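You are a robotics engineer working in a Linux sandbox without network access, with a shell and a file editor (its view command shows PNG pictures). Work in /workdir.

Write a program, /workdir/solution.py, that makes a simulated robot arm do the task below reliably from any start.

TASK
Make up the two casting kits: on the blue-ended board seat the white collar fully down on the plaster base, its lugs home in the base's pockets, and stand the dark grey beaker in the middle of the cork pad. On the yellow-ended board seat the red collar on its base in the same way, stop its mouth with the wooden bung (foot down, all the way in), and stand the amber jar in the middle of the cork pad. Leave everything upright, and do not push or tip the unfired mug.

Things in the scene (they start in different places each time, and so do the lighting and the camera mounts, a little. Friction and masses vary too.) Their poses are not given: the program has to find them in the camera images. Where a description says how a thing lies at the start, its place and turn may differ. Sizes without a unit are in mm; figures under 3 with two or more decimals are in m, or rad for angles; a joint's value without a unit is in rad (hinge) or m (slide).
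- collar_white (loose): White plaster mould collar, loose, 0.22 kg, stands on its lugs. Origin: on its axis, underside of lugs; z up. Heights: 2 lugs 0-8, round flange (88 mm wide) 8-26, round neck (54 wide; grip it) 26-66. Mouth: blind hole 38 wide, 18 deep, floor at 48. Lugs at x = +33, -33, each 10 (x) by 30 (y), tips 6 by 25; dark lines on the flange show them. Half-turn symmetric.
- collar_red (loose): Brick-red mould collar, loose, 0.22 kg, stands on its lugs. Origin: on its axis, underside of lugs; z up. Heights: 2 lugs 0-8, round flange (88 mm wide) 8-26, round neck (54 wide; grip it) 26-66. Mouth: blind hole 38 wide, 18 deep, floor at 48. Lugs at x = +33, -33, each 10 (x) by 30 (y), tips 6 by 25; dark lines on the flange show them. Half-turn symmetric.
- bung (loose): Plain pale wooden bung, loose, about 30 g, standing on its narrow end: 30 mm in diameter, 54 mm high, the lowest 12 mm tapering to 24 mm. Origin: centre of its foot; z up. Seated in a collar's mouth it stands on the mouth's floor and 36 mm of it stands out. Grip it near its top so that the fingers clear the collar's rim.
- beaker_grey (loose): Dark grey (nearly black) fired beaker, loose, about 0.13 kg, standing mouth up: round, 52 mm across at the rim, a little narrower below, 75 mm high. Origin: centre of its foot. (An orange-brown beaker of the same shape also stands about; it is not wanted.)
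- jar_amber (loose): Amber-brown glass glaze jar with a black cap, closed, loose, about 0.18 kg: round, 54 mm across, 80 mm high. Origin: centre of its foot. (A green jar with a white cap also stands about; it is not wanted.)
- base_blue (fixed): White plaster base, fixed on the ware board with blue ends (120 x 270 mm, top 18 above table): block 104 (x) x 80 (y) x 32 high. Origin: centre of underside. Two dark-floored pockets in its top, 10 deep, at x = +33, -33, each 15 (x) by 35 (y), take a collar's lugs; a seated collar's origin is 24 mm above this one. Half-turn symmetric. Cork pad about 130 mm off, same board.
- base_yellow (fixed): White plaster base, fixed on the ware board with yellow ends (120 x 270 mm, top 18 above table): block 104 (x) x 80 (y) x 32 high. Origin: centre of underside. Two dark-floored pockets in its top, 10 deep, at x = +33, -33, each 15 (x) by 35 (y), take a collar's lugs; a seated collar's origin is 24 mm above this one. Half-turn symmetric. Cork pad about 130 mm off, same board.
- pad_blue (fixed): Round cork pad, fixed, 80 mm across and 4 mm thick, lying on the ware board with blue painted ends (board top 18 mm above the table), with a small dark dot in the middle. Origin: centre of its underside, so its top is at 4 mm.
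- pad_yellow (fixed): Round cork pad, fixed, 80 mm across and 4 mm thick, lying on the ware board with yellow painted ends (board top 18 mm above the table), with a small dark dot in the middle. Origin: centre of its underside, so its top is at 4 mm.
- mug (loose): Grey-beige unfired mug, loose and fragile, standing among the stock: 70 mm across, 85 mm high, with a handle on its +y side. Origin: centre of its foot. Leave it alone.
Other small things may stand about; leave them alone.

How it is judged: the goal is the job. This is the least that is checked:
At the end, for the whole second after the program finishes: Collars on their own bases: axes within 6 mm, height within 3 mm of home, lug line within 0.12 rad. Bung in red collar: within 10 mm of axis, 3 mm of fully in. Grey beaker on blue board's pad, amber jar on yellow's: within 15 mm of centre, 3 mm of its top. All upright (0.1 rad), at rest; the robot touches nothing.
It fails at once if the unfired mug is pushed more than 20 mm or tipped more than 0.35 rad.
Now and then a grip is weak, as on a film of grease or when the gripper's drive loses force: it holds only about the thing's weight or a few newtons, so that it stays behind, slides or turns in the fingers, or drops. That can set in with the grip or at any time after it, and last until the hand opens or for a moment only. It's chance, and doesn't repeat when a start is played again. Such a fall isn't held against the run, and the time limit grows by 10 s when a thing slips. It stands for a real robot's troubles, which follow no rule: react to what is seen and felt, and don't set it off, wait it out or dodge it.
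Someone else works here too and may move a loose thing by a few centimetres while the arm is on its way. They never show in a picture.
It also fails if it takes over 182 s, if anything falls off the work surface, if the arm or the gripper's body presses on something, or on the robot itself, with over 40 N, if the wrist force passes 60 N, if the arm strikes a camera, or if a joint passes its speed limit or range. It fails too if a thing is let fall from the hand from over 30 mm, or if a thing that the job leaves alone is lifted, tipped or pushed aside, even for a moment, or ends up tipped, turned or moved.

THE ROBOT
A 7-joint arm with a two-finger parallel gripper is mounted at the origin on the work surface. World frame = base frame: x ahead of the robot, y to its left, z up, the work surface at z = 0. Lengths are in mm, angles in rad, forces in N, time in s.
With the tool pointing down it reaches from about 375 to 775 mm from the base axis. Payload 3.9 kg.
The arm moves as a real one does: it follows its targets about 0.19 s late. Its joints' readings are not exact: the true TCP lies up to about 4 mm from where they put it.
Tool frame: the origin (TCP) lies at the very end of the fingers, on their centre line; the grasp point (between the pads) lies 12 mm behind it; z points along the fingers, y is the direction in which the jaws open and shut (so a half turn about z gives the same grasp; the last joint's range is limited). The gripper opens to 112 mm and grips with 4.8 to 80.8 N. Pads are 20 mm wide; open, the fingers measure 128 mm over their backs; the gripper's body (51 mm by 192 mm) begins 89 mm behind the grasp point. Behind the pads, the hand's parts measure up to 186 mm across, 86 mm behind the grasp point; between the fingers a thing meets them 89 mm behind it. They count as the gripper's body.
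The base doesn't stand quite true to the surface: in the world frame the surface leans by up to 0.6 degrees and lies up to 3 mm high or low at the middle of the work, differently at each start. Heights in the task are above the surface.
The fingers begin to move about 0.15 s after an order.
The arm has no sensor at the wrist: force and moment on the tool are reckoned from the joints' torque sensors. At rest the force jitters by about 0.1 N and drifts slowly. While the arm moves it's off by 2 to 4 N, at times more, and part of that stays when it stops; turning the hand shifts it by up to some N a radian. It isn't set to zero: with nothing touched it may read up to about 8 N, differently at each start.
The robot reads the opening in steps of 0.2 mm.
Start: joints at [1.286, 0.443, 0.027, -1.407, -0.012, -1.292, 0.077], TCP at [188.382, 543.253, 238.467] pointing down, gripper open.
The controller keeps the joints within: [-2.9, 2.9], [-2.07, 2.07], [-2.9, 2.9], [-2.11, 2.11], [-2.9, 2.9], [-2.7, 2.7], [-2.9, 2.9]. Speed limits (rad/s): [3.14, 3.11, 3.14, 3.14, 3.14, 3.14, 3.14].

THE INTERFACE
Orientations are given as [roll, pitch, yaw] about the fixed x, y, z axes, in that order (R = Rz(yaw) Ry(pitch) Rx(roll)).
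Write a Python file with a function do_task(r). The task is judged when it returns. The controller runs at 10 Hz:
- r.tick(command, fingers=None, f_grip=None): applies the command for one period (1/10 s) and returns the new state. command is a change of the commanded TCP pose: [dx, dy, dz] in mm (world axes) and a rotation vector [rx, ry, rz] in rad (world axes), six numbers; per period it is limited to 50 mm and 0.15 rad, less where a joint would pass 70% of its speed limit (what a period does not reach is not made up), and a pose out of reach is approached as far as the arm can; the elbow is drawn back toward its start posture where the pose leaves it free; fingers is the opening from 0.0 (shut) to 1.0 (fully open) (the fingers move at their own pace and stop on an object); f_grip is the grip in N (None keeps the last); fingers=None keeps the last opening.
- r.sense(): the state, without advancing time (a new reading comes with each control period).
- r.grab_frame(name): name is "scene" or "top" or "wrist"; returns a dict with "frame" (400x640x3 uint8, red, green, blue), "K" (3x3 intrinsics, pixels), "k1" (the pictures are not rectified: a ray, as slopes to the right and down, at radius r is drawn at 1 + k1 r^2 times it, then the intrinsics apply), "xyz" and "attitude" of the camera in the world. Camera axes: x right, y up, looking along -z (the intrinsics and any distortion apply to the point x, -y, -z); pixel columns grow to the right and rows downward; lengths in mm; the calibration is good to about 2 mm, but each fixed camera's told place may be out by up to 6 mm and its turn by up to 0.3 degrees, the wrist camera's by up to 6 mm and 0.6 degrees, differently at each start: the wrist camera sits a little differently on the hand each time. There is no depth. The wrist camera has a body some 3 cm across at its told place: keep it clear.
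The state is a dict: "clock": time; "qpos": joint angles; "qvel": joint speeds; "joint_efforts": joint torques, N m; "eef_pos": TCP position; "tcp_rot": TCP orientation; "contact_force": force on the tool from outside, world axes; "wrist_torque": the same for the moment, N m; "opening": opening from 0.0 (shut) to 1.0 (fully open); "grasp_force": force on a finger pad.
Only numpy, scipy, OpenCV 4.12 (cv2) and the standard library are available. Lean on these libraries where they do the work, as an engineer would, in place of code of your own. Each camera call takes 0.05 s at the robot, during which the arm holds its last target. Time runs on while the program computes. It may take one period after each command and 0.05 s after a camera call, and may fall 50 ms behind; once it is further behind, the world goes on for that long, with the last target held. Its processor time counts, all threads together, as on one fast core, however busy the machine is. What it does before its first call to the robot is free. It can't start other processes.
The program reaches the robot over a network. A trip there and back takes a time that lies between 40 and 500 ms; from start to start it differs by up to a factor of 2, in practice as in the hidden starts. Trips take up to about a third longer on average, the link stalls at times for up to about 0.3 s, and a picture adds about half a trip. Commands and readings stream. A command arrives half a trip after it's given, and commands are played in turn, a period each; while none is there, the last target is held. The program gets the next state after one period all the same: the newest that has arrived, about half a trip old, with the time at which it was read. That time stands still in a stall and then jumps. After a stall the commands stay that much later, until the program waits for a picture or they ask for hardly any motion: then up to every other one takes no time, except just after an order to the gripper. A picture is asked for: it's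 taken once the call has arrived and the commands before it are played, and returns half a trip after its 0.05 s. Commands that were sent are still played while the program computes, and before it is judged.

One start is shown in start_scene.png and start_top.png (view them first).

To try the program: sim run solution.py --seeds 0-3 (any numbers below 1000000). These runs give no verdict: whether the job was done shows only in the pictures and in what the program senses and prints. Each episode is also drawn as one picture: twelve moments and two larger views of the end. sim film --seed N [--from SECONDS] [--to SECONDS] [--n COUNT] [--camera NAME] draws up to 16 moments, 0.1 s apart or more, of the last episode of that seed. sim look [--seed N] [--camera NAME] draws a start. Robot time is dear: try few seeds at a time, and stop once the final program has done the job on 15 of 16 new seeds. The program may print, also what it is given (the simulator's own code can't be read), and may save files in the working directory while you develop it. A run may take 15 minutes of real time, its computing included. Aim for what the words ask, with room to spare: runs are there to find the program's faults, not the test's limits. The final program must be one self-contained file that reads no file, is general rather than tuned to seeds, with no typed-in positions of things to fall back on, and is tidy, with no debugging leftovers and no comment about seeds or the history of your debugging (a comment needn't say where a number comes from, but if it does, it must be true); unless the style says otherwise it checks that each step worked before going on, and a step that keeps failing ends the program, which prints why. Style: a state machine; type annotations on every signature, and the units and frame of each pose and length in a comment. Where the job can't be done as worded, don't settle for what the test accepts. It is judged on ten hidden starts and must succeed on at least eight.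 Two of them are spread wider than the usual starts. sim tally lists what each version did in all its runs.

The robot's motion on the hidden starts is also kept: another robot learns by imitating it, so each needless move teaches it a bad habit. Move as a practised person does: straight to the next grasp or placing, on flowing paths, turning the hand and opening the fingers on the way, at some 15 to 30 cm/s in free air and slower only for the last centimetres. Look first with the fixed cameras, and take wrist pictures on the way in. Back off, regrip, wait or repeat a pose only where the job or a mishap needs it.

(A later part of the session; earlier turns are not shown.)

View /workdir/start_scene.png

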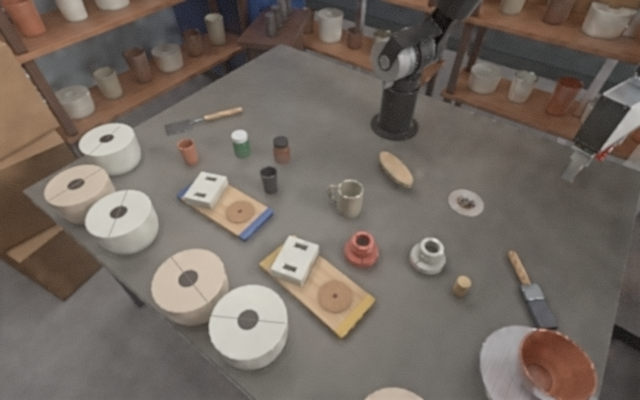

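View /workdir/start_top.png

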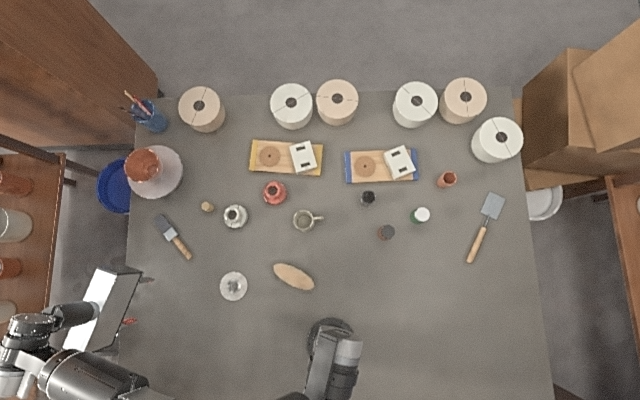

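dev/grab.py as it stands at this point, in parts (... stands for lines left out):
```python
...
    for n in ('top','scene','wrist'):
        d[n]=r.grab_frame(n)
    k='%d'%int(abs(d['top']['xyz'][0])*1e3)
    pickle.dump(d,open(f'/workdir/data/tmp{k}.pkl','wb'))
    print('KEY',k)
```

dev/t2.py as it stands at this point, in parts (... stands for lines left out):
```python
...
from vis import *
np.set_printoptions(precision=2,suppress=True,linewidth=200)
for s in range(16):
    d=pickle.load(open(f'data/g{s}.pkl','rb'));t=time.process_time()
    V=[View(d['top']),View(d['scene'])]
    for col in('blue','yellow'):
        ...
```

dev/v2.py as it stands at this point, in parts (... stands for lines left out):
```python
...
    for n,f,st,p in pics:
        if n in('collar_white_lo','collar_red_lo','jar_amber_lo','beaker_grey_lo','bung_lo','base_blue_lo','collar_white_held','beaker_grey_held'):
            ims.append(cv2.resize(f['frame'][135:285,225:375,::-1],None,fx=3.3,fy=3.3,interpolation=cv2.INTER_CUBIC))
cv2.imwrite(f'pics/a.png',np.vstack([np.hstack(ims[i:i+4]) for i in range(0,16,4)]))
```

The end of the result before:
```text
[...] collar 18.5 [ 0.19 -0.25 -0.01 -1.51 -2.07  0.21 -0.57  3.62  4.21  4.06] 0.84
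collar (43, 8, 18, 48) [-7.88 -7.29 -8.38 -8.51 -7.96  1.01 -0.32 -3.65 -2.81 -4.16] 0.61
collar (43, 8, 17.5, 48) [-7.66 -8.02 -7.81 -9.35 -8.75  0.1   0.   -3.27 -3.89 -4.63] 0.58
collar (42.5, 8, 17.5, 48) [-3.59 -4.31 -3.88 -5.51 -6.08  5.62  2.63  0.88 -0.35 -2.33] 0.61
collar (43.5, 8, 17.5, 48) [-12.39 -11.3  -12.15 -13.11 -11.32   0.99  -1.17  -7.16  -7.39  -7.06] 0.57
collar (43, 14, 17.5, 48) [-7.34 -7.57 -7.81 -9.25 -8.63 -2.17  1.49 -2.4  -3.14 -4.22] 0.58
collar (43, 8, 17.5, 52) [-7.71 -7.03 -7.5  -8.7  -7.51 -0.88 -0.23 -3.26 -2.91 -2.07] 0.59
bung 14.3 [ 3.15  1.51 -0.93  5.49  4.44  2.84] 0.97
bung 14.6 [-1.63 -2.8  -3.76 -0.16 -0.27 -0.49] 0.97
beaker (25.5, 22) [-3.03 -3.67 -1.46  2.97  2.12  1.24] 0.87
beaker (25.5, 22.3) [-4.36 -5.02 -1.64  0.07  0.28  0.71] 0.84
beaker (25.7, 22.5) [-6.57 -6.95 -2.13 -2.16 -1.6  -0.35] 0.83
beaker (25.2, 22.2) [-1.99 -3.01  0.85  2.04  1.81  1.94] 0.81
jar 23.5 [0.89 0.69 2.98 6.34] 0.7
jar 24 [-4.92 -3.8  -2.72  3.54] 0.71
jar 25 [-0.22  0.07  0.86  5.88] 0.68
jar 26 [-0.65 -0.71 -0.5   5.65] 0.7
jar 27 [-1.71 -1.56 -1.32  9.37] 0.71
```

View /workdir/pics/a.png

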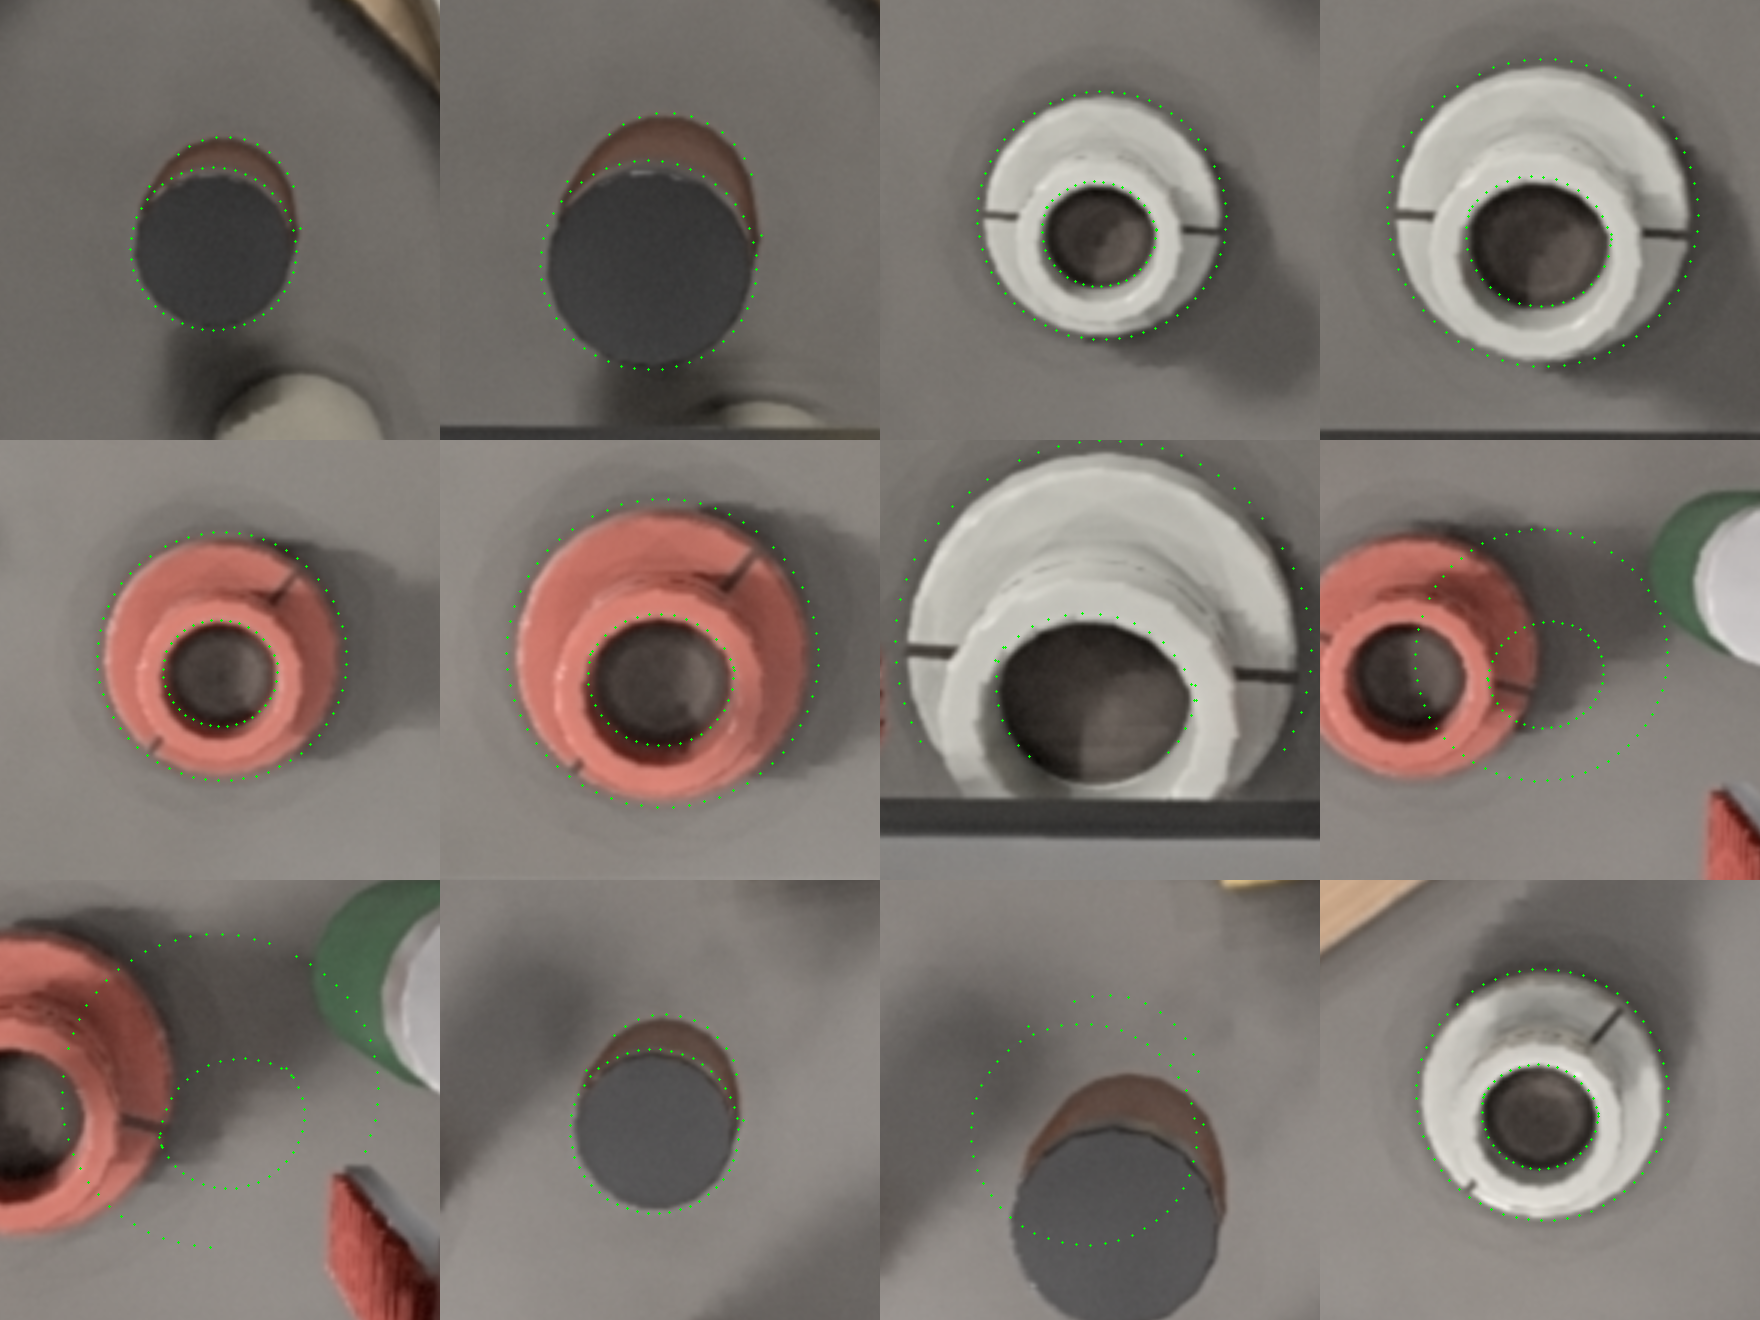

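```bash
cd /workdir; python3 - <<'E'
s=open('dev/p1.py').read()
s=s.replace("round_edges(44, 26, 8, tint, 60), round_edges(19, 66, 48, tint, 40, hole=True)","round_edges(42.2, 26, 8, tint, 60), round_edges(18.5, 66, 48, tint, 40, hole=True)")
s=s.replace("round_edges(15, 54, 54, WARMER, 40)","round_edges(14.5, 54, 54, WARMER, 40)")
s=s.replace("round_edges(26, 75, 75, DARKER, 40), round_edges(23, 75, 75, LIGHTER, 40, hole=True)","round_edges(25.4, 75, 75, DARKER, 40), round_edges(22.2, 75, 75, LIGHTER, 40, hole=True)")
s=s.replace("round_edges(25, 80, 80, DARKER, 48), round_edges(27, 60, 0, (1, -1, -1), 32)","round_edges(23.7, 80, 80, DARKER, 48), round_edges(26.5, 60, 0, (1, -1, -1), 32)").replace("top_radius=25,","top_radius=24,")
s=s.replace("""PAD_EDGES = joined(round_edges(40, PAD_HEIGHT, PAD_HEIGHT, DARKER, 40),
                   round_edges(5, PAD_HEIGHT, PAD_HEIGHT, LIGHTER, 24, hole=True))""","""PAD_EDGES = round_edges(5.9, PAD_HEIGHT, PAD_HEIGHT, LIGHTER, 24, hole=True)   # the dot in its middle""")
open('dev/p1.py','w').write(s)
E
cat > dev/p2.py <<'E'


# ------------------------------------------------------------------------------------------- the world as known

class Surface:
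    """The table's height in the world frame: a plane, fitted to whatever has been measured standing on it."""

    def __init__(self) -> None:
        self.rows = list(np.diag([1 / 4.0, 1 / 0.008, 1 / 0.008]))   # priors on height (mm) and the two slopes
        self.values = [0.0, 0.0, 0.0]

    def add(self, xy: Array, z: float, error: float) -> None:
        """Take in a height z, good to about error, at xy (mm, world frame)."""
        self.rows.append(np.r_[1.0, xy - WORK_CENTRE] / error)
        self.values.append(z / error)

    def height(self, xy: Array) -> float:
        return float(np.r_[1.0, xy - WORK_CENTRE] @ np.linalg.lstsq(self.rows, self.values, rcond=None)[0])


@dataclass(eq=False)
class Site:
    """A base or a pad."""
    pose: Array
    edges: Edges
    doubt: float = np.inf   # mm: how far off the hand was when it was measured, plus a penalty for parts hidden
    free: bool = True


@dataclass(eq=False)
class Thing:
    name: str
    pose: Array
    site: Site | None = None   # where it is to go; None for things that are left alone
    rise: float = 0.0          # mm: its origin's height above the site's origin once it is home
    placed: bool = False
    mishaps: int = 0

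    @property
    def shape(self) -> Shape:
        return SHAPES[self.name]

    @property
    def xy(self) -> Array:
        return self.pose[:2, 3]


class World:
    """Where everything is. Obstacles are upright cylinders: rows of x, y, radius and top (mm, world frame)."""

    def __init__(self, views: list[View]) -> None:
        self.surface = Surface()
        self.boards, self.bases, self.pads = {}, {}, {}
        for colour in ("blue", "yellow"):
            self.boards[colour], base, pad = find_board(views, colour)
            self.bases[colour], self.pads[colour] = Site(base, BASE_EDGES), Site(pad, PAD_EDGES)
        self.things = self.find_things(views)
        for name, site, rise in (("collar_white", self.bases["blue"], SEAT_Z),
                                 ("collar_red", self.bases["yellow"], SEAT_Z),
                                 ("bung", self.bases["yellow"], SEAT_Z + MOUTH_FLOOR),
                                 ("beaker_grey", self.pads["blue"], PAD_HEIGHT),
                                 ("jar_amber", self.pads["yellow"], PAD_HEIGHT)):
            if name not in self.things:
                raise GiveUp(f"{name} is not to be seen")
            self.things[name].site, self.things[name].rise = site, rise
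        self.clutter = self.find_clutter(views)

    def on_board(self, xy: Array, margin: float) -> Array:
        """Whether the places (..., 2; mm, world frame) lie on a board or within margin (mm) of one."""
        return np.any([(abs((xy - board[:2, 3]) @ board[:2, :2]) < np.add(BOARD_HALF, margin)).all(axis=-1)
                       for board in self.boards.values()], axis=0)

    def find_things(self, views: list[View]) -> dict[str, Thing]:
        """The stock; the things with the most telling colours are found first and keep the others off their places."""
        grid = Grid(WORK_CENTRE, WORK_HALF, 4.0)
        reach = grid.distance(np.zeros(2))
        allowed = (reach < MAX_REACH + 15) & ~self.on_board(grid.xy, 10)
        things = {}
        for name in ("collar_red", "jar_green", "collar_white", "beaker_grey", "beaker_orange", "jar_amber", "bung",
                     "mug"):
            shape = SHAPES[name]
            nearest = MIN_REACH - (15 if shape.edges else 100)
            score, xy = grid.peak(grid.match(views, shape, 0.0), allowed & (reach > nearest))
            if score > 0.25:
                things[name] = Thing(name, make_pose((*xy, 0)))
                allowed &= grid.distance(xy) > shape.radius + 20
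        return things

    def find_clutter(self, views: list[View]) -> Array:
        """Obstacles for whatever else both fixed cameras show standing on the table."""
        masks = [cv2.morphologyEx(view.paint("anything"), cv2.MORPH_CLOSE, np.ones((7, 7))) for view in views]
        for board in self.boards.values():
            views[0].cover(masks[0], apply(board, corners((-66, 66), (-138, 138), (0, BOARD_TOP + BASE_HEIGHT))), 2)
        for thing in self.things.values():
            views[0].cover(masks[0], apply(thing.pose, hull_of(thing.shape)), 3)
        grid = Grid(WORK_CENTRE, WORK_HALF, 10.0)
        tops, standing = np.zeros(grid.xy.shape[:2]), np.ones(grid.xy.shape[:2], np.uint8)
        for z in np.arange(20.0, 221.0, 20.0):
            filled = np.all([grid.level(view, mask, z) > 0.5 for view, mask in zip(views, masks)], axis=0)
            standing = cv2.dilate(standing, np.ones((3, 3))) & filled
            tops[standing > 0] = z + 10
        return np.c_[grid.xy[tops > 0], np.full(np.count_nonzero(tops), 6.0), tops[tops > 0]]

    def obstacles(self, without: Thing | None, slack: float = 0.0) -> Array:
        """Everything but one thing; what is loose on the table is made wider by slack (mm)."""
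        rows = [(*thing.xy, thing.shape.radius + (0 if thing.placed else slack) + 25 * (thing.name == "mug"),
                 thing.pose[2, 3] + thing.shape.height) for thing in self.things.values() if thing is not without]
        for colour, board in self.boards.items():
            base = self.bases[colour].pose
            rows += [(*apply(board, np.array([x, y, 0]))[:2], 35, base[2, 3] + PAD_HEIGHT)
                     for x in (-33, 33) for y in np.linspace(-108, 108, 6)]
            rows += [(*apply(base, np.array([x, y, 0]))[:2], 28, base[2, 3] + BASE_HEIGHT)
                     for x in (-30, 0, 30) for y in (-18, 18)]
        return np.vstack([rows, self.clutter])

    def home(self, thing: Thing) -> Array:
        """The pose in which the thing belongs."""
        collar_red = self.things["collar_red"]
        pose = thing.site.pose @ make_pose((0, 0, thing.rise))
        if thing.name == "bung" and collar_red.placed:
            pose[:2, 3] = collar_red.xy
        if not thing.site.edges is BASE_EDGES:
            pose[2, 3] = self.surface.height(pose[:2, 3]) + BOARD_TOP + thing.rise
        return pose

    def measure_sites(self, view: View, hand: Array) -> None:
        """Improve the bases and pads from a wrist picture taken with the TCP at hand (mm, world frame)."""
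        for site in (*self.bases.values(), *self.pads.values()):
            doubt = doubt_of(view, hand, site)
            if not site.free or doubt > min(site.doubt + 20, 400):
                continue
            is_base = site.edges is BASE_EDGES
            guess = site.pose.copy()
            guess[2, 3] = self.surface.height(guess[:2, 3]) + BOARD_TOP
            spread = (6, 6, 5, 0.003, 0.003, 0.1) if is_base else (6, 6, 0.01, 1e-4, 1e-4, 1e-4)
            fit = fit_edges(view, site.edges, guess, spread, 14 if site.doubt == np.inf else 6)
            if fit.support > 0.75 and fit.seen > 0.45:
                site.pose, site.doubt = make_pose(fit.pose[:3, 3], (0, 0, yaw_of(fit.pose))), doubt
                if is_base:
                    self.surface.add(fit.pose[:2, 3], fit.pose[2, 3] - BOARD_TOP, 0.4 + doubt / 200)


def hull_of(shape: Shape) -> Array:
    """Points (mm, own frame) whose convex hull holds the shape."""
    return np.vstack([circle(shape.radius, 0), circle(shape.radius, 26),
                      circle(shape.top_radius or shape.radius, shape.height)])


def doubt_of(view: View, hand: Array, site: Site) -> float:
    """How poor (mm) a measurement of the site would be from this view, with the TCP at hand (mm, world frame)."""
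    seen = edges_in_view(view, site.edges, site.pose, None)[1].mean()
    return float(np.linalg.norm(hand[:2] - site.pose[:2, 3]) + 200 * (1 - seen)) if seen > 0.55 else np.inf


def measure_thing(view: View, shape: Shape, near: Array, radius: float, allowed: Callable[[Array], Array]) -> Fit:
    """Find an upright thing in a wrist picture within radius of the point near (mm, world frame), where allowed."""
    grid = Grid(near[:2], radius + 70, 3.0)
    scores = grid.match([view], shape, near[2])
    open_places = (grid.distance(near[:2]) < radius) & allowed(grid.xy)
    best = Fit(make_pose(near), 0.0, 0.0)
    for _ in range(3):
        score, xy = grid.peak(scores, open_places)
        if score < 0.3 or best.support > 0.7:
            break
        fit = fit_edges(view, shape.edges, make_pose((*xy, near[2])), (4, 4, 3, 0.003, 0.003, 1e-4), 9, shape)
        if fit.seen > 0.25 and fit.support > best.support:
            best = fit
        open_places &= grid.distance(xy) > 10
    return best


def with_lug_line(view: View, pose: Array, shape: Shape) -> Array | None:
    """The collar's pose turned so that its x axis lies along the dark lines; None if they do not show."""
    angle, plainness = find_lug_line(view, pose, shape)
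    return pose @ make_pose((0, 0, 0), (0, 0, wrap(angle, np.pi))) if plainness > 0.1 else None


# ------------------------------------------------------------------------------------------------------ motion

PERIOD = 0.1                       # s
MIN_REACH, MAX_REACH = 375.0, 775.0   # mm from the base axis
SPEED, ACCELERATION = 270.0, 750.0    # mm/s, mm/s^2
TURN_LEVER = 250.0                 # mm/rad: a turn is timed like a move of this length
HEADROOM = 18.0                    # mm kept above whatever is passed over
SIDE_ROOM = 12.0                   # mm kept beside whatever is passed
GRIP = 14.0                        # N: firm enough to carry, and a thing slides before the arm can press it hard
JAW_ROOM = 30.0                    # mm by which the jaws open wider than a thing


def pointing_down(xyz: Any, yaw: float) -> Array:
    """TCP pose at xyz (mm, world frame) with the fingers straight down and the camera toward yaw (rad)."""
    return make_pose(xyz, (np.pi, 0, yaw))


def progress(distance: float, speed: float = SPEED, periods: int = 2) -> Array:
    """Share of a move of that distance (mm) done after each period: speed up, cruise (mm/s), slow down."""
    speed = min(speed, np.sqrt(distance * ACCELERATION)) + 1e-6
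    speeding_up = max(speed / ACCELERATION / PERIOD, 1.0)
    count = max(int(np.ceil(distance / speed / PERIOD + speeding_up - 0.3)), periods)
    times = np.arange(count) + 0.5
    pace = np.minimum(np.minimum(times, count - times), speeding_up)
    return np.cumsum(pace) / pace.sum()


def steps_between(start: Array, goal: Array, speed: float = SPEED, periods: int = 2) -> Array:
    """Commands (n, 6; mm and rad, world axes) for a straight move between two TCP poses."""
    change = np.r_[goal[:3, 3] - start[:3, 3], Rotation.from_matrix(goal[:3, :3] @ start[:3, :3].T).as_rotvec()]
    distance = max(np.linalg.norm(change[:3]), np.linalg.norm(change[3:]) * TURN_LEVER * speed / SPEED)
    return np.diff(progress(distance, speed, periods), prepend=0)[:, None] * change


def hand_parts(opening: float) -> Array:
    """The hand as boxes: centre x, half x, half y, and underside's height above the TCP (mm, tool frame)."""
    return np.array([(0, 11, opening / 2 + 9, 0), (0, 16, opening / 2 + 20, 48), (0, 26, 97, 95), (67, 22, 35, 168)])


def side_gap(obstacles: Array, tcp: Array, yaw: float, opening: float) -> float:
    """Least room (mm) beside the hand, pointing down at tcp (mm, world frame) with that yaw and opening (mm)."""
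    local = (obstacles[:, :2] - tcp[:2]) @ turn2(yaw)
    gaps = [np.linalg.norm(np.maximum(abs(local - (x, 0)) - (half_x, half_y), 0), axis=1) - obstacles[:, 2]
            + np.where(obstacles[:, 3] + 8 > tcp[2] + under, 0, np.inf)
            for x, half_x, half_y, under in hand_parts(opening)]
    return float(np.min(gaps))


def best_yaw(obstacles: Array, tcp: Array, opening: float, current: float, options: Array) -> float:
    """Of the options (rad), the yaw that leaves room round the hand at tcp (mm, world frame) with little turning."""
    outward = np.arctan2(tcp[1], tcp[0])
    obstacles = obstacles[np.linalg.norm(obstacles[:, :2] - tcp[:2], axis=1) < 220]

    def cost(yaw: float) -> float:
        squeeze = max(28 - side_gap(obstacles, tcp, yaw, opening), 0)
        return (squeeze / 10) ** 2 + 0.3 * abs(yaw - current) + 0.35 * (yaw - outward) ** 2

    return float(min(outward + wrap(options - outward), key=cost))


def safe_heights(obstacles: Array, path: Array, opening: float, load: tuple[float, float]) -> Array:
    """Least TCP height at each place (n, 2) of a path; load: radius of the held thing, and how far it hangs (mm)."""
    gaps = np.linalg.norm(path[:, None] - obstacles[:, :2], axis=-1) - obstacles[:, 2] - SIDE_ROOM
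    parts = [(np.hypot(x + half_x, half_y), under) for x, half_x, half_y, under in hand_parts(opening)]
    parts.append((load[0], -load[1]))
    return HEADROOM + np.max([np.where(gaps < radius, obstacles[:, 3], 0).max(axis=1) - under
                              for radius, under in parts], axis=0)


def route(start: Array, goal: Array, heights: Callable[[Array], Array], lift: float) -> Array:
    """Commands (n, 6) that take the TCP up, across and down in one arc, overlapped as far as safe heights allow.

    It rises by lift (mm) before it moves sideways, and ends over the goal, no lower than is safe there.
    """
    here, there = start[:2, 3], goal[:2, 3]
    turn = Rotation.from_matrix(goal[:3, :3] @ start[:3, :3].T).as_rotvec()
    swing = yaw_of(goal) - np.arctan2(there[1], there[0]), yaw_of(start) - np.arctan2(here[1], here[0])
    bearing = np.arctan2(there[1], there[0]) - np.arctan2(here[1], here[0])
    if turn[2] * (wrap(swing[0]) - wrap(swing[1]) + bearing) < -np.pi / 2:   # the short way passes the wrist's stop
        turn *= 1 - 2 * np.pi / np.linalg.norm(turn)
    share = np.r_[0, progress(max(np.linalg.norm(there - here), np.linalg.norm(turn) * TURN_LEVER))][:, None]
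    path = here + share * (there - here)
    closest = np.linalg.norm(path, axis=1).min()
    bulge = max(min(MIN_REACH + 25, np.linalg.norm(here), np.linalg.norm(there)) - closest, 0)
    path += 4 * share * (1 - share) * 1.3 * bulge * (here + there) / np.linalg.norm(here + there)
    floor = heights(path)
    floor[np.linalg.norm(path - here, axis=1) < 2] = -np.inf
    end_z = max(goal[2, 3], heights(path[-1:])[0])
    floor = np.maximum(floor, np.where(np.isfinite(floor), min(start[2, 3] + lift, end_z), -np.inf))
    top = max(floor.max(), start[2, 3] + lift, end_z)
    up = np.r_[0, progress(top - start[2, 3], 0.8 * SPEED)] * (top - start[2, 3])
    down = np.r_[0, progress(top - end_z, 0.6 * SPEED)] * (top - end_z)

    def held(series: Array, times: Array) -> Array:
        return series[np.clip(times, 0, len(series) - 1)]

    across = np.arange(len(path))
    wait = next(n for n in itertools.count() if (start[2, 3] + held(up, across + n) >= floor - 0.01).all())
    earliest = max(wait + len(path) - len(down) - 1, 0)
    sink = next(n for n in itertools.count(earliest)
                if (start[2, 3] + held(up, across + wait) - held(down, across + wait - n) >= floor - 0.01).all())
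    times = np.arange(max(wait + len(path), len(up), (sink + len(down)) * (down[-1] > 0)))
    return np.diff(np.c_[held(path, times - wait), held(up, times) - held(down, times - sink),
                         held(share, times - wait) * turn], axis=0)


class Arm:
    """The robot, with a plan of coming commands onto which further moves can be laid."""

    def __init__(self, robot: Any) -> None:
        self.robot = robot
        self.state = robot.sense()
        self.target = self.tcp          # the commanded TCP pose
        self.plan = np.zeros((0, 6))    # mm and rad per period, world axes
        self.jaws = FULL_OPENING        # mm, as ordered
        self.grip = GRIP                # N, as ordered

    @property
    def tcp(self) -> Array:
        """The TCP's pose as last read."""
        return make_pose(self.state["eef_pos"], self.state["tcp_rot"])

    @property
    def opening(self) -> float:
        """mm between the pads as last read."""
        return self.state["opening"] * FULL_OPENING

    @property
    def push(self) -> float:
        """Upward force on the tool as last read (N, with an unknown offset)."""
        return float(self.state["contact_force"][2])

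    def ahead(self) -> list[Array]:
        """The commanded TCP pose now and after each planned period."""
        return list(itertools.accumulate(self.plan, lambda pose, step: turned(pose, step, pose[:3, 3]),
                                         initial=self.target))

    def add(self, steps: Array, delay: int = 0) -> None:
        """Lay commands onto the plan, beginning after delay periods."""
        self.plan = np.pad(self.plan, ((0, max(delay + len(steps) - len(self.plan), 0)), (0, 0)))
        self.plan[delay:delay + len(steps)] += steps

    def steer(self, goal: Array, speed: float = SPEED, delay: int = 0, periods: int = 2) -> None:
        """Bend the plan so that it ends at that TCP pose."""
        self.add(steps_between(self.ahead()[-1], goal, speed, periods), delay)

    def brake(self) -> None:
        self.plan = self.plan[:1] / 2

    def tick(self, step: Array | None = None) -> None:
        """One period: the given command, else the next planned one, else hold."""
        if step is None:
            step, self.plan = self.plan[:1].sum(axis=0), self.plan[1:]
        self.state = self.robot.tick(step, fingers=self.jaws / FULL_OPENING, f_grip=self.grip)
        self.target = turned(self.target, step, self.target[:3, 3])

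    def run(self, leave: int = 0, stop: Callable[[], bool] = bool) -> bool:
        """Play the plan until only `leave` periods remain; brake and return False if stop() comes true first."""
        while len(self.plan) > leave:
            self.tick()
            if stop():
                self.brake()
                return False
        return True

    def wait_for(self, done: Callable[[], bool], periods: int) -> bool:
        for _ in range(periods):
            if done():
                return True
            self.tick()
        return done()


class WristCamera:
    def __init__(self, arm: Arm) -> None:
        self.arm = arm
        self.shot = arm.robot.grab_frame("wrist")
        self.told = np.linalg.inv(arm.tcp) @ camera_pose(self.shot)   # camera pose, tool frame
        self.mount = calibrate_mount(self.shot, self.told)            # the same, corrected

    def masked(self, load: Array | None) -> View:
        """The last picture in the tool frame, with the hand and a load (hull points: mm, tool frame) marked hidden."""
        view, half = View(self.shot, self.mount), self.arm.opening / 2
        for side in (-1, 1):
            view.cover(view.clear, corners((-9, 9), (side * half, side * (half + 9)), (0, -55)), 1)
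            view.cover(view.clear, corners((-15, 15), (side * (half + 3), side * (half + 16)), (-52, -100)), 2)
            view.cover(view.clear, corners((-15, 22), (side * half, side * 96), (-98, -104)), 2)
        view.cover(view.clear, corners((-25, 24), (-96, 96), (-105, -170)), 2)
        if load is not None:
            view.cover(view.clear, load, 4)
        return view

    def take(self) -> tuple[View, Array]:
        """A new picture, and the TCP's pose at that moment."""
        self.shot = self.arm.robot.grab_frame("wrist")
        tcp = camera_pose(self.shot) @ np.linalg.inv(self.told)
        view = self.masked(None)
        view.pose = tcp @ self.mount
        return view, tcp

    def rate_plan(self, rating: Callable[[View, Array], float], load: Array | None = None) -> Array:
        """rating(view, TCP position) for a picture asked for after 0, 1, 2, ... periods of the plan."""
        view, poses, ratings = self.masked(load), self.arm.ahead(), []
        for tcp in poses[:1] + poses[:-1]:   # the arm is about a period behind when the picture is taken
            view.pose = tcp @ self.mount
            ratings.append(rating(view, tcp[:3, 3]))
        return np.array(ratings)


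# ----------------------------------------------------------------------------------------------- state machine

class State(Enum):
    SET_OFF = auto()    # plan the way to the next thing
    VERIFY = auto()     # on leaving, see that the thing just let go is home
    AIM = auto()        # arrive over the next thing and measure it
    GRASP = auto()
    CARRY = auto()
    SET_DOWN = auto()
    RELEASE = auto()
    SEARCH = auto()     # find a thing that is not where it should be
    FINISH = auto()
    DONE = auto()


MAX_MISHAPS = 5          # for any one thing
LOOK_ROOM = 32.0         # mm between the finger tips and a thing's top when it is measured
LEAD = 3.0               # mm that the command may run ahead of the arm where contact is expected
TOUCH = 5.0              # N


class Job:
    """The state machine: each state is a method that returns the next state."""

    def __init__(self, robot: Any) -> None:
        self.arm = Arm(robot)
        self.world = World(self.fixed_views())
        self.camera = WristCamera(self.arm)
        self.queue = self.shortest_order()
        self.unverified: Thing | None = None
        self.in_hand = np.eye(4)   # pose of the held thing, tool frame

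    def run(self) -> None:
        state = State.SET_OFF
        while state is not State.DONE:
            state = getattr(self, state.name.lower())()

    # -- helpers

    @property
    def thing(self) -> Thing:
        return self.queue[0]

    def say(self, message: str) -> None:
        print(f"{self.arm.state['clock']:5.1f} s  {message}")

    def mishap(self, thing: Thing, what: str) -> None:
        self.say(f"{thing.name} {what}")
        thing.mishaps += 1
        if thing.mishaps > MAX_MISHAPS:
            raise GiveUp(f"{thing.name} went wrong {thing.mishaps} times; the last time it {what}")

    def fixed_views(self) -> list[View]:
        return [View(self.arm.robot.grab_frame(name)) for name in ("top", "scene")]

    def shortest_order(self) -> list[Thing]:
        """The order of work with the least empty travel, the red collar coming before its bung."""
        things = self.world.things

        def travel(order: tuple[Thing, ...]) -> float:
            starts = [self.arm.target[:2, 3]] + [thing.site.pose[:2, 3] for thing in order]
            return sum(float(np.linalg.norm(thing.xy - start)) for thing, start in zip(order, starts))

        orders = itertools.permutations(thing for thing in things.values() if thing.site)
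        return list(min((order for order in orders if order.index(things["collar_red"]) < order.index(things["bung"])),
                        key=travel))

    def head_for(self, goal: Array, lift: float = 0.0, holding: bool = False) -> None:
        """Plan an arc to that TCP pose, over everything in the way."""
        obstacles = self.world.obstacles(self.thing if holding else None, slack=25)
        opening = self.arm.opening if holding else max(self.arm.opening, self.arm.jaws)
        load = (self.thing.shape.radius, self.in_hand[2, 3]) if holding else (0.0, 0.0)
        self.arm.add(route(self.arm.ahead()[-1], goal, lambda path: safe_heights(obstacles, path, opening, load), lift),
                     max(len(self.arm.plan) - 2, 0))

    def grasp_pose(self) -> Array:
        """The TCP pose in which to grip the current thing."""
        thing = self.thing
        tcp = thing.pose[:3, 3] + (0, 0, thing.shape.grip_z)
        current = yaw_of(self.arm.ahead()[-1])
        outward = np.arctan2(tcp[1], tcp[0])
        options = np.r_[current, outward + np.arange(-1.6, 1.61, 0.1)]
        return pointing_down(tcp, best_yaw(self.world.obstacles(thing), tcp, thing.shape.width + JAW_ROOM, current,
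                                           options))

    def look_pose(self, grasp: Array) -> Array:
        """The TCP pose above a grasp from which the current thing is measured."""
        return make_pose((0, 0, self.thing.shape.height - self.thing.shape.grip_z + LOOK_ROOM)) @ grasp

    def place_pose(self) -> Array:
        """The TCP pose that brings the held thing home."""
        thing, current = self.thing, yaw_of(self.arm.ahead()[-1])
        home = self.world.home(thing)
        tcp = home @ np.linalg.inv(self.in_hand)
        options = yaw_of(tcp) + np.array([0, np.pi]) if thing.shape.lugs else current + np.arange(-3.1, 3.11, 0.1)
        if np.linalg.norm(self.arm.ahead()[-1][:2, 3] - tcp[:2, 3]) < 15:
            yaw = min(options, key=lambda option: abs(wrap(option - current)))
        else:
            yaw = best_yaw(self.world.obstacles(thing), tcp[:3, 3], thing.shape.width + JAW_ROOM, current, options)
        return turned(tcp, np.array([0, 0, 0, 0, 0, yaw - yaw_of(tcp)]), home[:3, 3])

    def load_hull(self) -> Array:
        """Points round the held thing (mm, tool frame)."""
        return apply(self.in_hand, hull_of(self.thing.shape))

    def dropped(self) -> bool:
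        return self.arm.opening < self.thing.shape.width - 9

    def measure_load(self, view: View, tcp: Array) -> None:
        """Update the held thing's pose in the hand from a wrist picture taken at that TCP pose."""
        shape = self.thing.shape
        best = Fit(tcp @ self.in_hand, 0.0, 0.0)
        for slide in (0, 8, 16, 24):
            guess = make_pose((0, 0, -slide)) @ tcp @ self.in_hand
            fit = fit_edges(view, shape.edges, guess, (1.5, 1.5, 3, 0.003, 0.003, 1e-4), 4, shape)
            if fit.support > best.support + 0.1:
                best = fit
            if best.support > 0.65:
                break
        before = self.in_hand.copy()
        if best.support > 0.5:
            pose = with_lug_line(view, best.pose, shape) if shape.lugs else None
            self.in_hand = np.linalg.inv(tcp) @ (best.pose if pose is None else pose)
        DEBUG("load", before[:3, 3], self.in_hand[:3, 3], yaw_of(before), yaw_of(self.in_hand), best[1:])

    def look_with_load(self) -> None:
        """Take a wrist picture, and measure the held thing and the sites in it."""
        view, tcp = self.camera.take()
        self.measure_load(view, tcp)
        view.cover(view.clear, apply(tcp, self.load_hull()), 4)
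        self.world.measure_sites(view, tcp[:3, 3])

    # -- states

    def set_off(self) -> State:
        if self.queue:
            self.head_for(self.look_pose(self.grasp_pose()))
        else:
            self.arm.steer(make_pose((0, 0, 90)) @ self.arm.target, 0.7 * SPEED)
        if self.unverified:
            return State.VERIFY
        return State.AIM if self.queue else State.FINISH

    def verify(self) -> State:
        thing, self.unverified = self.unverified, None
        shape, home = thing.shape, self.world.home(thing)

        def in_sight(view: View, hand: Array) -> float:
            return edges_in_view(view, shape.edges, home, shape)[1].mean() * (hand[2] > home[2, 3] + shape.height + 10)

        sight = self.camera.rate_plan(in_sight)
        self.arm.run(leave=len(self.arm.plan) - int(np.argmax(sight > 0.9 * sight.max())))
        view, tcp = self.camera.take()
        fit = fit_edges(view, shape.edges, home, (3, 3, 3, 0.003, 0.003, 1e-4), 7, shape)
        pose = with_lug_line(view, fit.pose, shape) if shape.lugs else None
        offset = fit.pose[:3, 3] - home[:3, 3]
        askew = 0.0 if pose is None else wrap(yaw_of(pose) - yaw_of(home), np.pi)
        DEBUG("verify", offset, askew, fit[1:])
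        if fit.support > 0.5 and np.hypot(*offset[:2]) < (4 if shape.lugs else 7) and offset[2] < 6 and abs(askew) < 0.1:
            thing.pose[:2, 3] = fit.pose[:2, 3]
            self.say(f"{thing.name} is home")
            self.arm.tick()
            self.world.measure_sites(view, tcp[:3, 3])
            return State.AIM if self.queue else State.FINISH
        self.arm.brake()
        thing.placed = False
        self.queue.insert(0, thing)
        self.mishap(thing, "is not home")
        return State.SEARCH

    def aim(self) -> State:
        thing, arm, world = self.thing, self.arm, self.world
        arm.jaws = thing.shape.width + JAW_ROOM
        arm.run(leave=1)
        view, tcp = self.camera.take()
        near = thing.pose[:3, 3].copy()
        on_table = not world.on_board(thing.xy, 0)
        if on_table:
            near[2] = world.surface.height(thing.xy)
        fit = measure_thing(view, thing.shape, near, 65, lambda xy: ~(world.on_board(xy, 5) & on_table))
        pose = with_lug_line(view, fit.pose, thing.shape) if thing.shape.lugs else fit.pose
        DEBUG("aim", thing.name, near, fit.pose[:3, 3], fit[1:], None if pose is None else yaw_of(pose))
        if fit.support < 0.5:
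            self.mishap(thing, "is not where it was expected")
            return State.SEARCH
        thing.pose = fit.pose if pose is None else pose
        shift = np.linalg.norm(thing.xy - arm.ahead()[-1][:2, 3])
        if shift > 15 or fit.seen < 0.5 or pose is None:
            self.mishap(thing, f"is {shift:.0f} mm from where it was expected")
            self.head_for(self.look_pose(self.grasp_pose()))
            return State.AIM
        grasp = pointing_down(thing.pose[:3, 3] + (0, 0, thing.shape.grip_z), yaw_of(arm.ahead()[-1]))
        over = grasp.copy()
        over[2, 3] = arm.ahead()[-1][2, 3]
        arm.steer(over, periods=3)
        arm.steer(grasp, 0.55 * SPEED)
        arm.tick()
        if on_table:
            world.surface.add(thing.xy, thing.pose[2, 3], 3.0)
        world.measure_sites(view, tcp[:3, 3])
        return State.GRASP

    def grasp(self) -> State:
        thing, arm = self.thing, self.arm
        rest = arm.push
        if not arm.run(stop=lambda: arm.push - rest > 2.5 * TOUCH):
            arm.steer(make_pose((0, 0, 40)) @ arm.tcp)
            self.mishap(thing, "was in the fingers' way")
            return State.SEARCH
        arm.jaws, arm.grip = 0.0, GRIP
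        arm.wait_for(lambda: arm.state["grasp_force"] > 0.7 * GRIP and arm.opening < thing.shape.width + 5
                     or self.dropped(), 15)
        DEBUG("grasp", arm.opening, arm.state["grasp_force"], arm.tcp[:3, 3] - arm.target[:3, 3])
        if abs(arm.opening - thing.shape.width) > 5:
            self.mishap(thing, "was not gripped")
            return State.SEARCH
        self.in_hand = np.linalg.inv(arm.tcp) @ thing.pose
        self.in_hand[1, 3] = 0.0   # the jaws have centred it
        thing.site.free |= thing.name != "bung"
        return State.CARRY

    def carry(self) -> State:
        thing, arm, site = self.thing, self.arm, self.thing.site
        hover = make_pose((0, 0, 22))
        self.head_for(hover @ self.place_pose(), lift=thing.shape.height - thing.shape.grip_z + 8, holding=True)
        if site.free and site.doubt > (120 if thing.shape.lugs else 250):
            doubts = self.camera.rate_plan(lambda view, hand: doubt_of(view, hand, site), self.load_hull())
            if doubts.min() < site.doubt - 20:
                if arm.run(len(arm.plan) - int(doubts.argmin()), self.dropped):
                    self.look_with_load()
                    goal = self.place_pose()
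                    goal[2, 3] = arm.ahead()[-1][2, 3]
                    arm.steer(goal, periods=max(len(arm.plan) - 1, 2))
        if self.dropped() or not arm.run(1, self.dropped):
            self.mishap(thing, "slipped out of the fingers")
            return State.SEARCH
        self.look_with_load()
        DEBUG("site", site.doubt, site.pose[:3, 3], yaw_of(site.pose))
        return State.SET_DOWN

    def set_down(self) -> State:
        thing, arm = self.thing, self.arm
        goal = self.place_pose()
        home_z = goal[2, 3]
        goal[2, 3] = arm.ahead()[-1][2, 3]
        arm.steer(goal, periods=3)
        guard = home_z + (10 if thing.shape.lugs else 4)   # from here down it may touch
        pushes, pace = [arm.push] * 3, 0.0
        while arm.tcp[2, 3] > home_z - 7 and len(pushes) < 80 and not self.dropped():
            rest = float(np.median(pushes[-8:-1]))
            if arm.push - rest > TOUCH:
                break
            z = arm.target[2, 3]
            pace = min(pace + 5, 1.2 + 0.35 * max(z - guard, 0), 18)
            arm.add(np.array([[0, 0, max(-pace, min(arm.tcp[2, 3], guard) - LEAD - z), 0, 0, 0]]))
            arm.tick()
            pushes.append(arm.push)
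        high = arm.tcp[2, 3] - home_z
        DEBUG("touch", high, arm.state["contact_force"], pushes[0], len(pushes))
        arm.plan = arm.plan[:0]
        if self.dropped():
            self.mishap(thing, "slipped out of the fingers")
            return State.SEARCH
        arm.add(np.array([[0, 0, arm.tcp[2, 3] - arm.target[2, 3], 0, 0, 0]]))   # take the load off
        return State.RELEASE

    def release(self) -> State:
        thing, arm = self.queue.pop(0), self.arm
        gripped = arm.opening
        arm.jaws = thing.shape.width + JAW_ROOM - 6
        if not arm.wait_for(lambda: arm.opening > gripped + 0.5, 20):
            raise GiveUp("the fingers do not open")
        thing.pose, thing.placed, thing.site.free = self.world.home(thing), True, False
        self.unverified = thing
        return State.SET_OFF

    def search(self) -> State:
        self.arm.jaws = FULL_OPENING
        self.arm.run()
        self.arm.steer(make_pose((0, 0, 100)) @ self.arm.target)
        self.arm.run()
        self.camera.take()
        self.fixed_views()
        raise GiveUp("search")

    def finish(self) -> State:
        self.arm.run()
        self.say("both kits are made up")
        return State.DONE


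def do_task(r: Any) -> None:
    try:
        Job(r).run()
    except GiveUp as reason:
        print(f"Giving up: {reason}")
E
cat > dev/tail.py <<'E'


import pickle, traceback, time as _t
np.set_printoptions(precision=2, suppress=True, linewidth=200)
_LOG = dict(ticks=[], shots=[], notes=[])
def DEBUG(*a):
    _LOG['notes'].append((len(_LOG['ticks']), a))
    print('        ', *[np.round(x, 3) if isinstance(x, (float, tuple)) else x for x in a])
class _R:
    def __init__(s, r): s.r = r
    def sense(s): st = s.r.sense(); _LOG.setdefault('s0', st); return st
    def tick(s, c, fingers=None, f_grip=None):
        st = s.r.tick(c, fingers=fingers, f_grip=f_grip); _LOG['ticks'].append((np.array(c), fingers, f_grip, st)); return st
    def grab_frame(s, n):
        f = s.r.grab_frame(n); _LOG['shots'].append((n, len(_LOG['ticks']), f)); return f
_do = do_task
def do_task(r):
    try: _do(_R(r))
    except Exception: print(traceback.format_exc())
    k = '%d' % int(abs(_LOG['shots'][0][2]['xyz'][0]) * 1e4); print('KEY', k)
    pickle.dump(_LOG, open(f'/workdir/data/tmp{k}.pkl', 'wb'))
E
cat > dev/go.sh <<'E'
#!/bin/bash
cd /workdir; cat dev/p1.py dev/p2.py dev/tail.py > dev/full.py; dev/run.sh dev/full.py $1 r
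E
chmod +x dev/go.sh; cat dev/p1.py dev/p2.py dev/tail.py > dev/full.py
cat > dev/t7.py <<'E'
import sys,pickle,time,glob;sys.path.insert(0,'dev')
from full import *
ims=[]
for s in range(16):
    d=pickle.load(open(f'data/g{s}.pkl','rb'));t=time.process_time()
    V=[View(d['top']),View(d['scene'])];w=World(V);t=time.process_time()-t
    g=Grid(WORK_CENTRE,WORK_HALF,2.);im=g.level(V[0],V[0].rgb,40.)[...,::-1].astype('u1')[::-1,::-1].copy()
    px=lambda p:(int((660-p[1])/2),int((880-p[0])/2))
    for x,y,r,h in w.clutter: cv2.circle(im,px((x,y)),2,(255-int(h),0,int(h)+20) if h>50 else (0,255,0),-1)
    for n,th in w.things.items(): cv2.circle(im,px(th.xy),int(th.shape.radius/2),(0,255,255));cv2.putText(im,n[0]+n[-4:],px(th.xy),0,.45,(0,255,255))
    for si in(*w.bases.values(),*w.pads.values()):cv2.circle(im,px(si.pose[:2,3]),2,(0,255,0),-1)
    ims.append(im);print(s,round(t,2),len(w.clutter),len(w.things))
cv2.imwrite('pics/a.png',np.vstack([np.hstack(ims[i:i+3]) for i in range(0,15,3)]))
E
python3 dev/t7.py
```

View /workdir/pics/a.png

```text
0 0.45 1560 8
1 0.45 1453 8
2 0.44 1425 8
3 0.43 1427 8
4 0.43 1420 8
5 0.42 1575 8
6 0.43 2246 8
7 0.45 1525 8
8 0.42 1656 8
9 0.42 1525 8
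10 0.41 1633 8
11 0.41 1634 8
12 0.41 1470 8
13 0.41 1598 8
14 0.43 1627 8
15 0.39 1538 8
```

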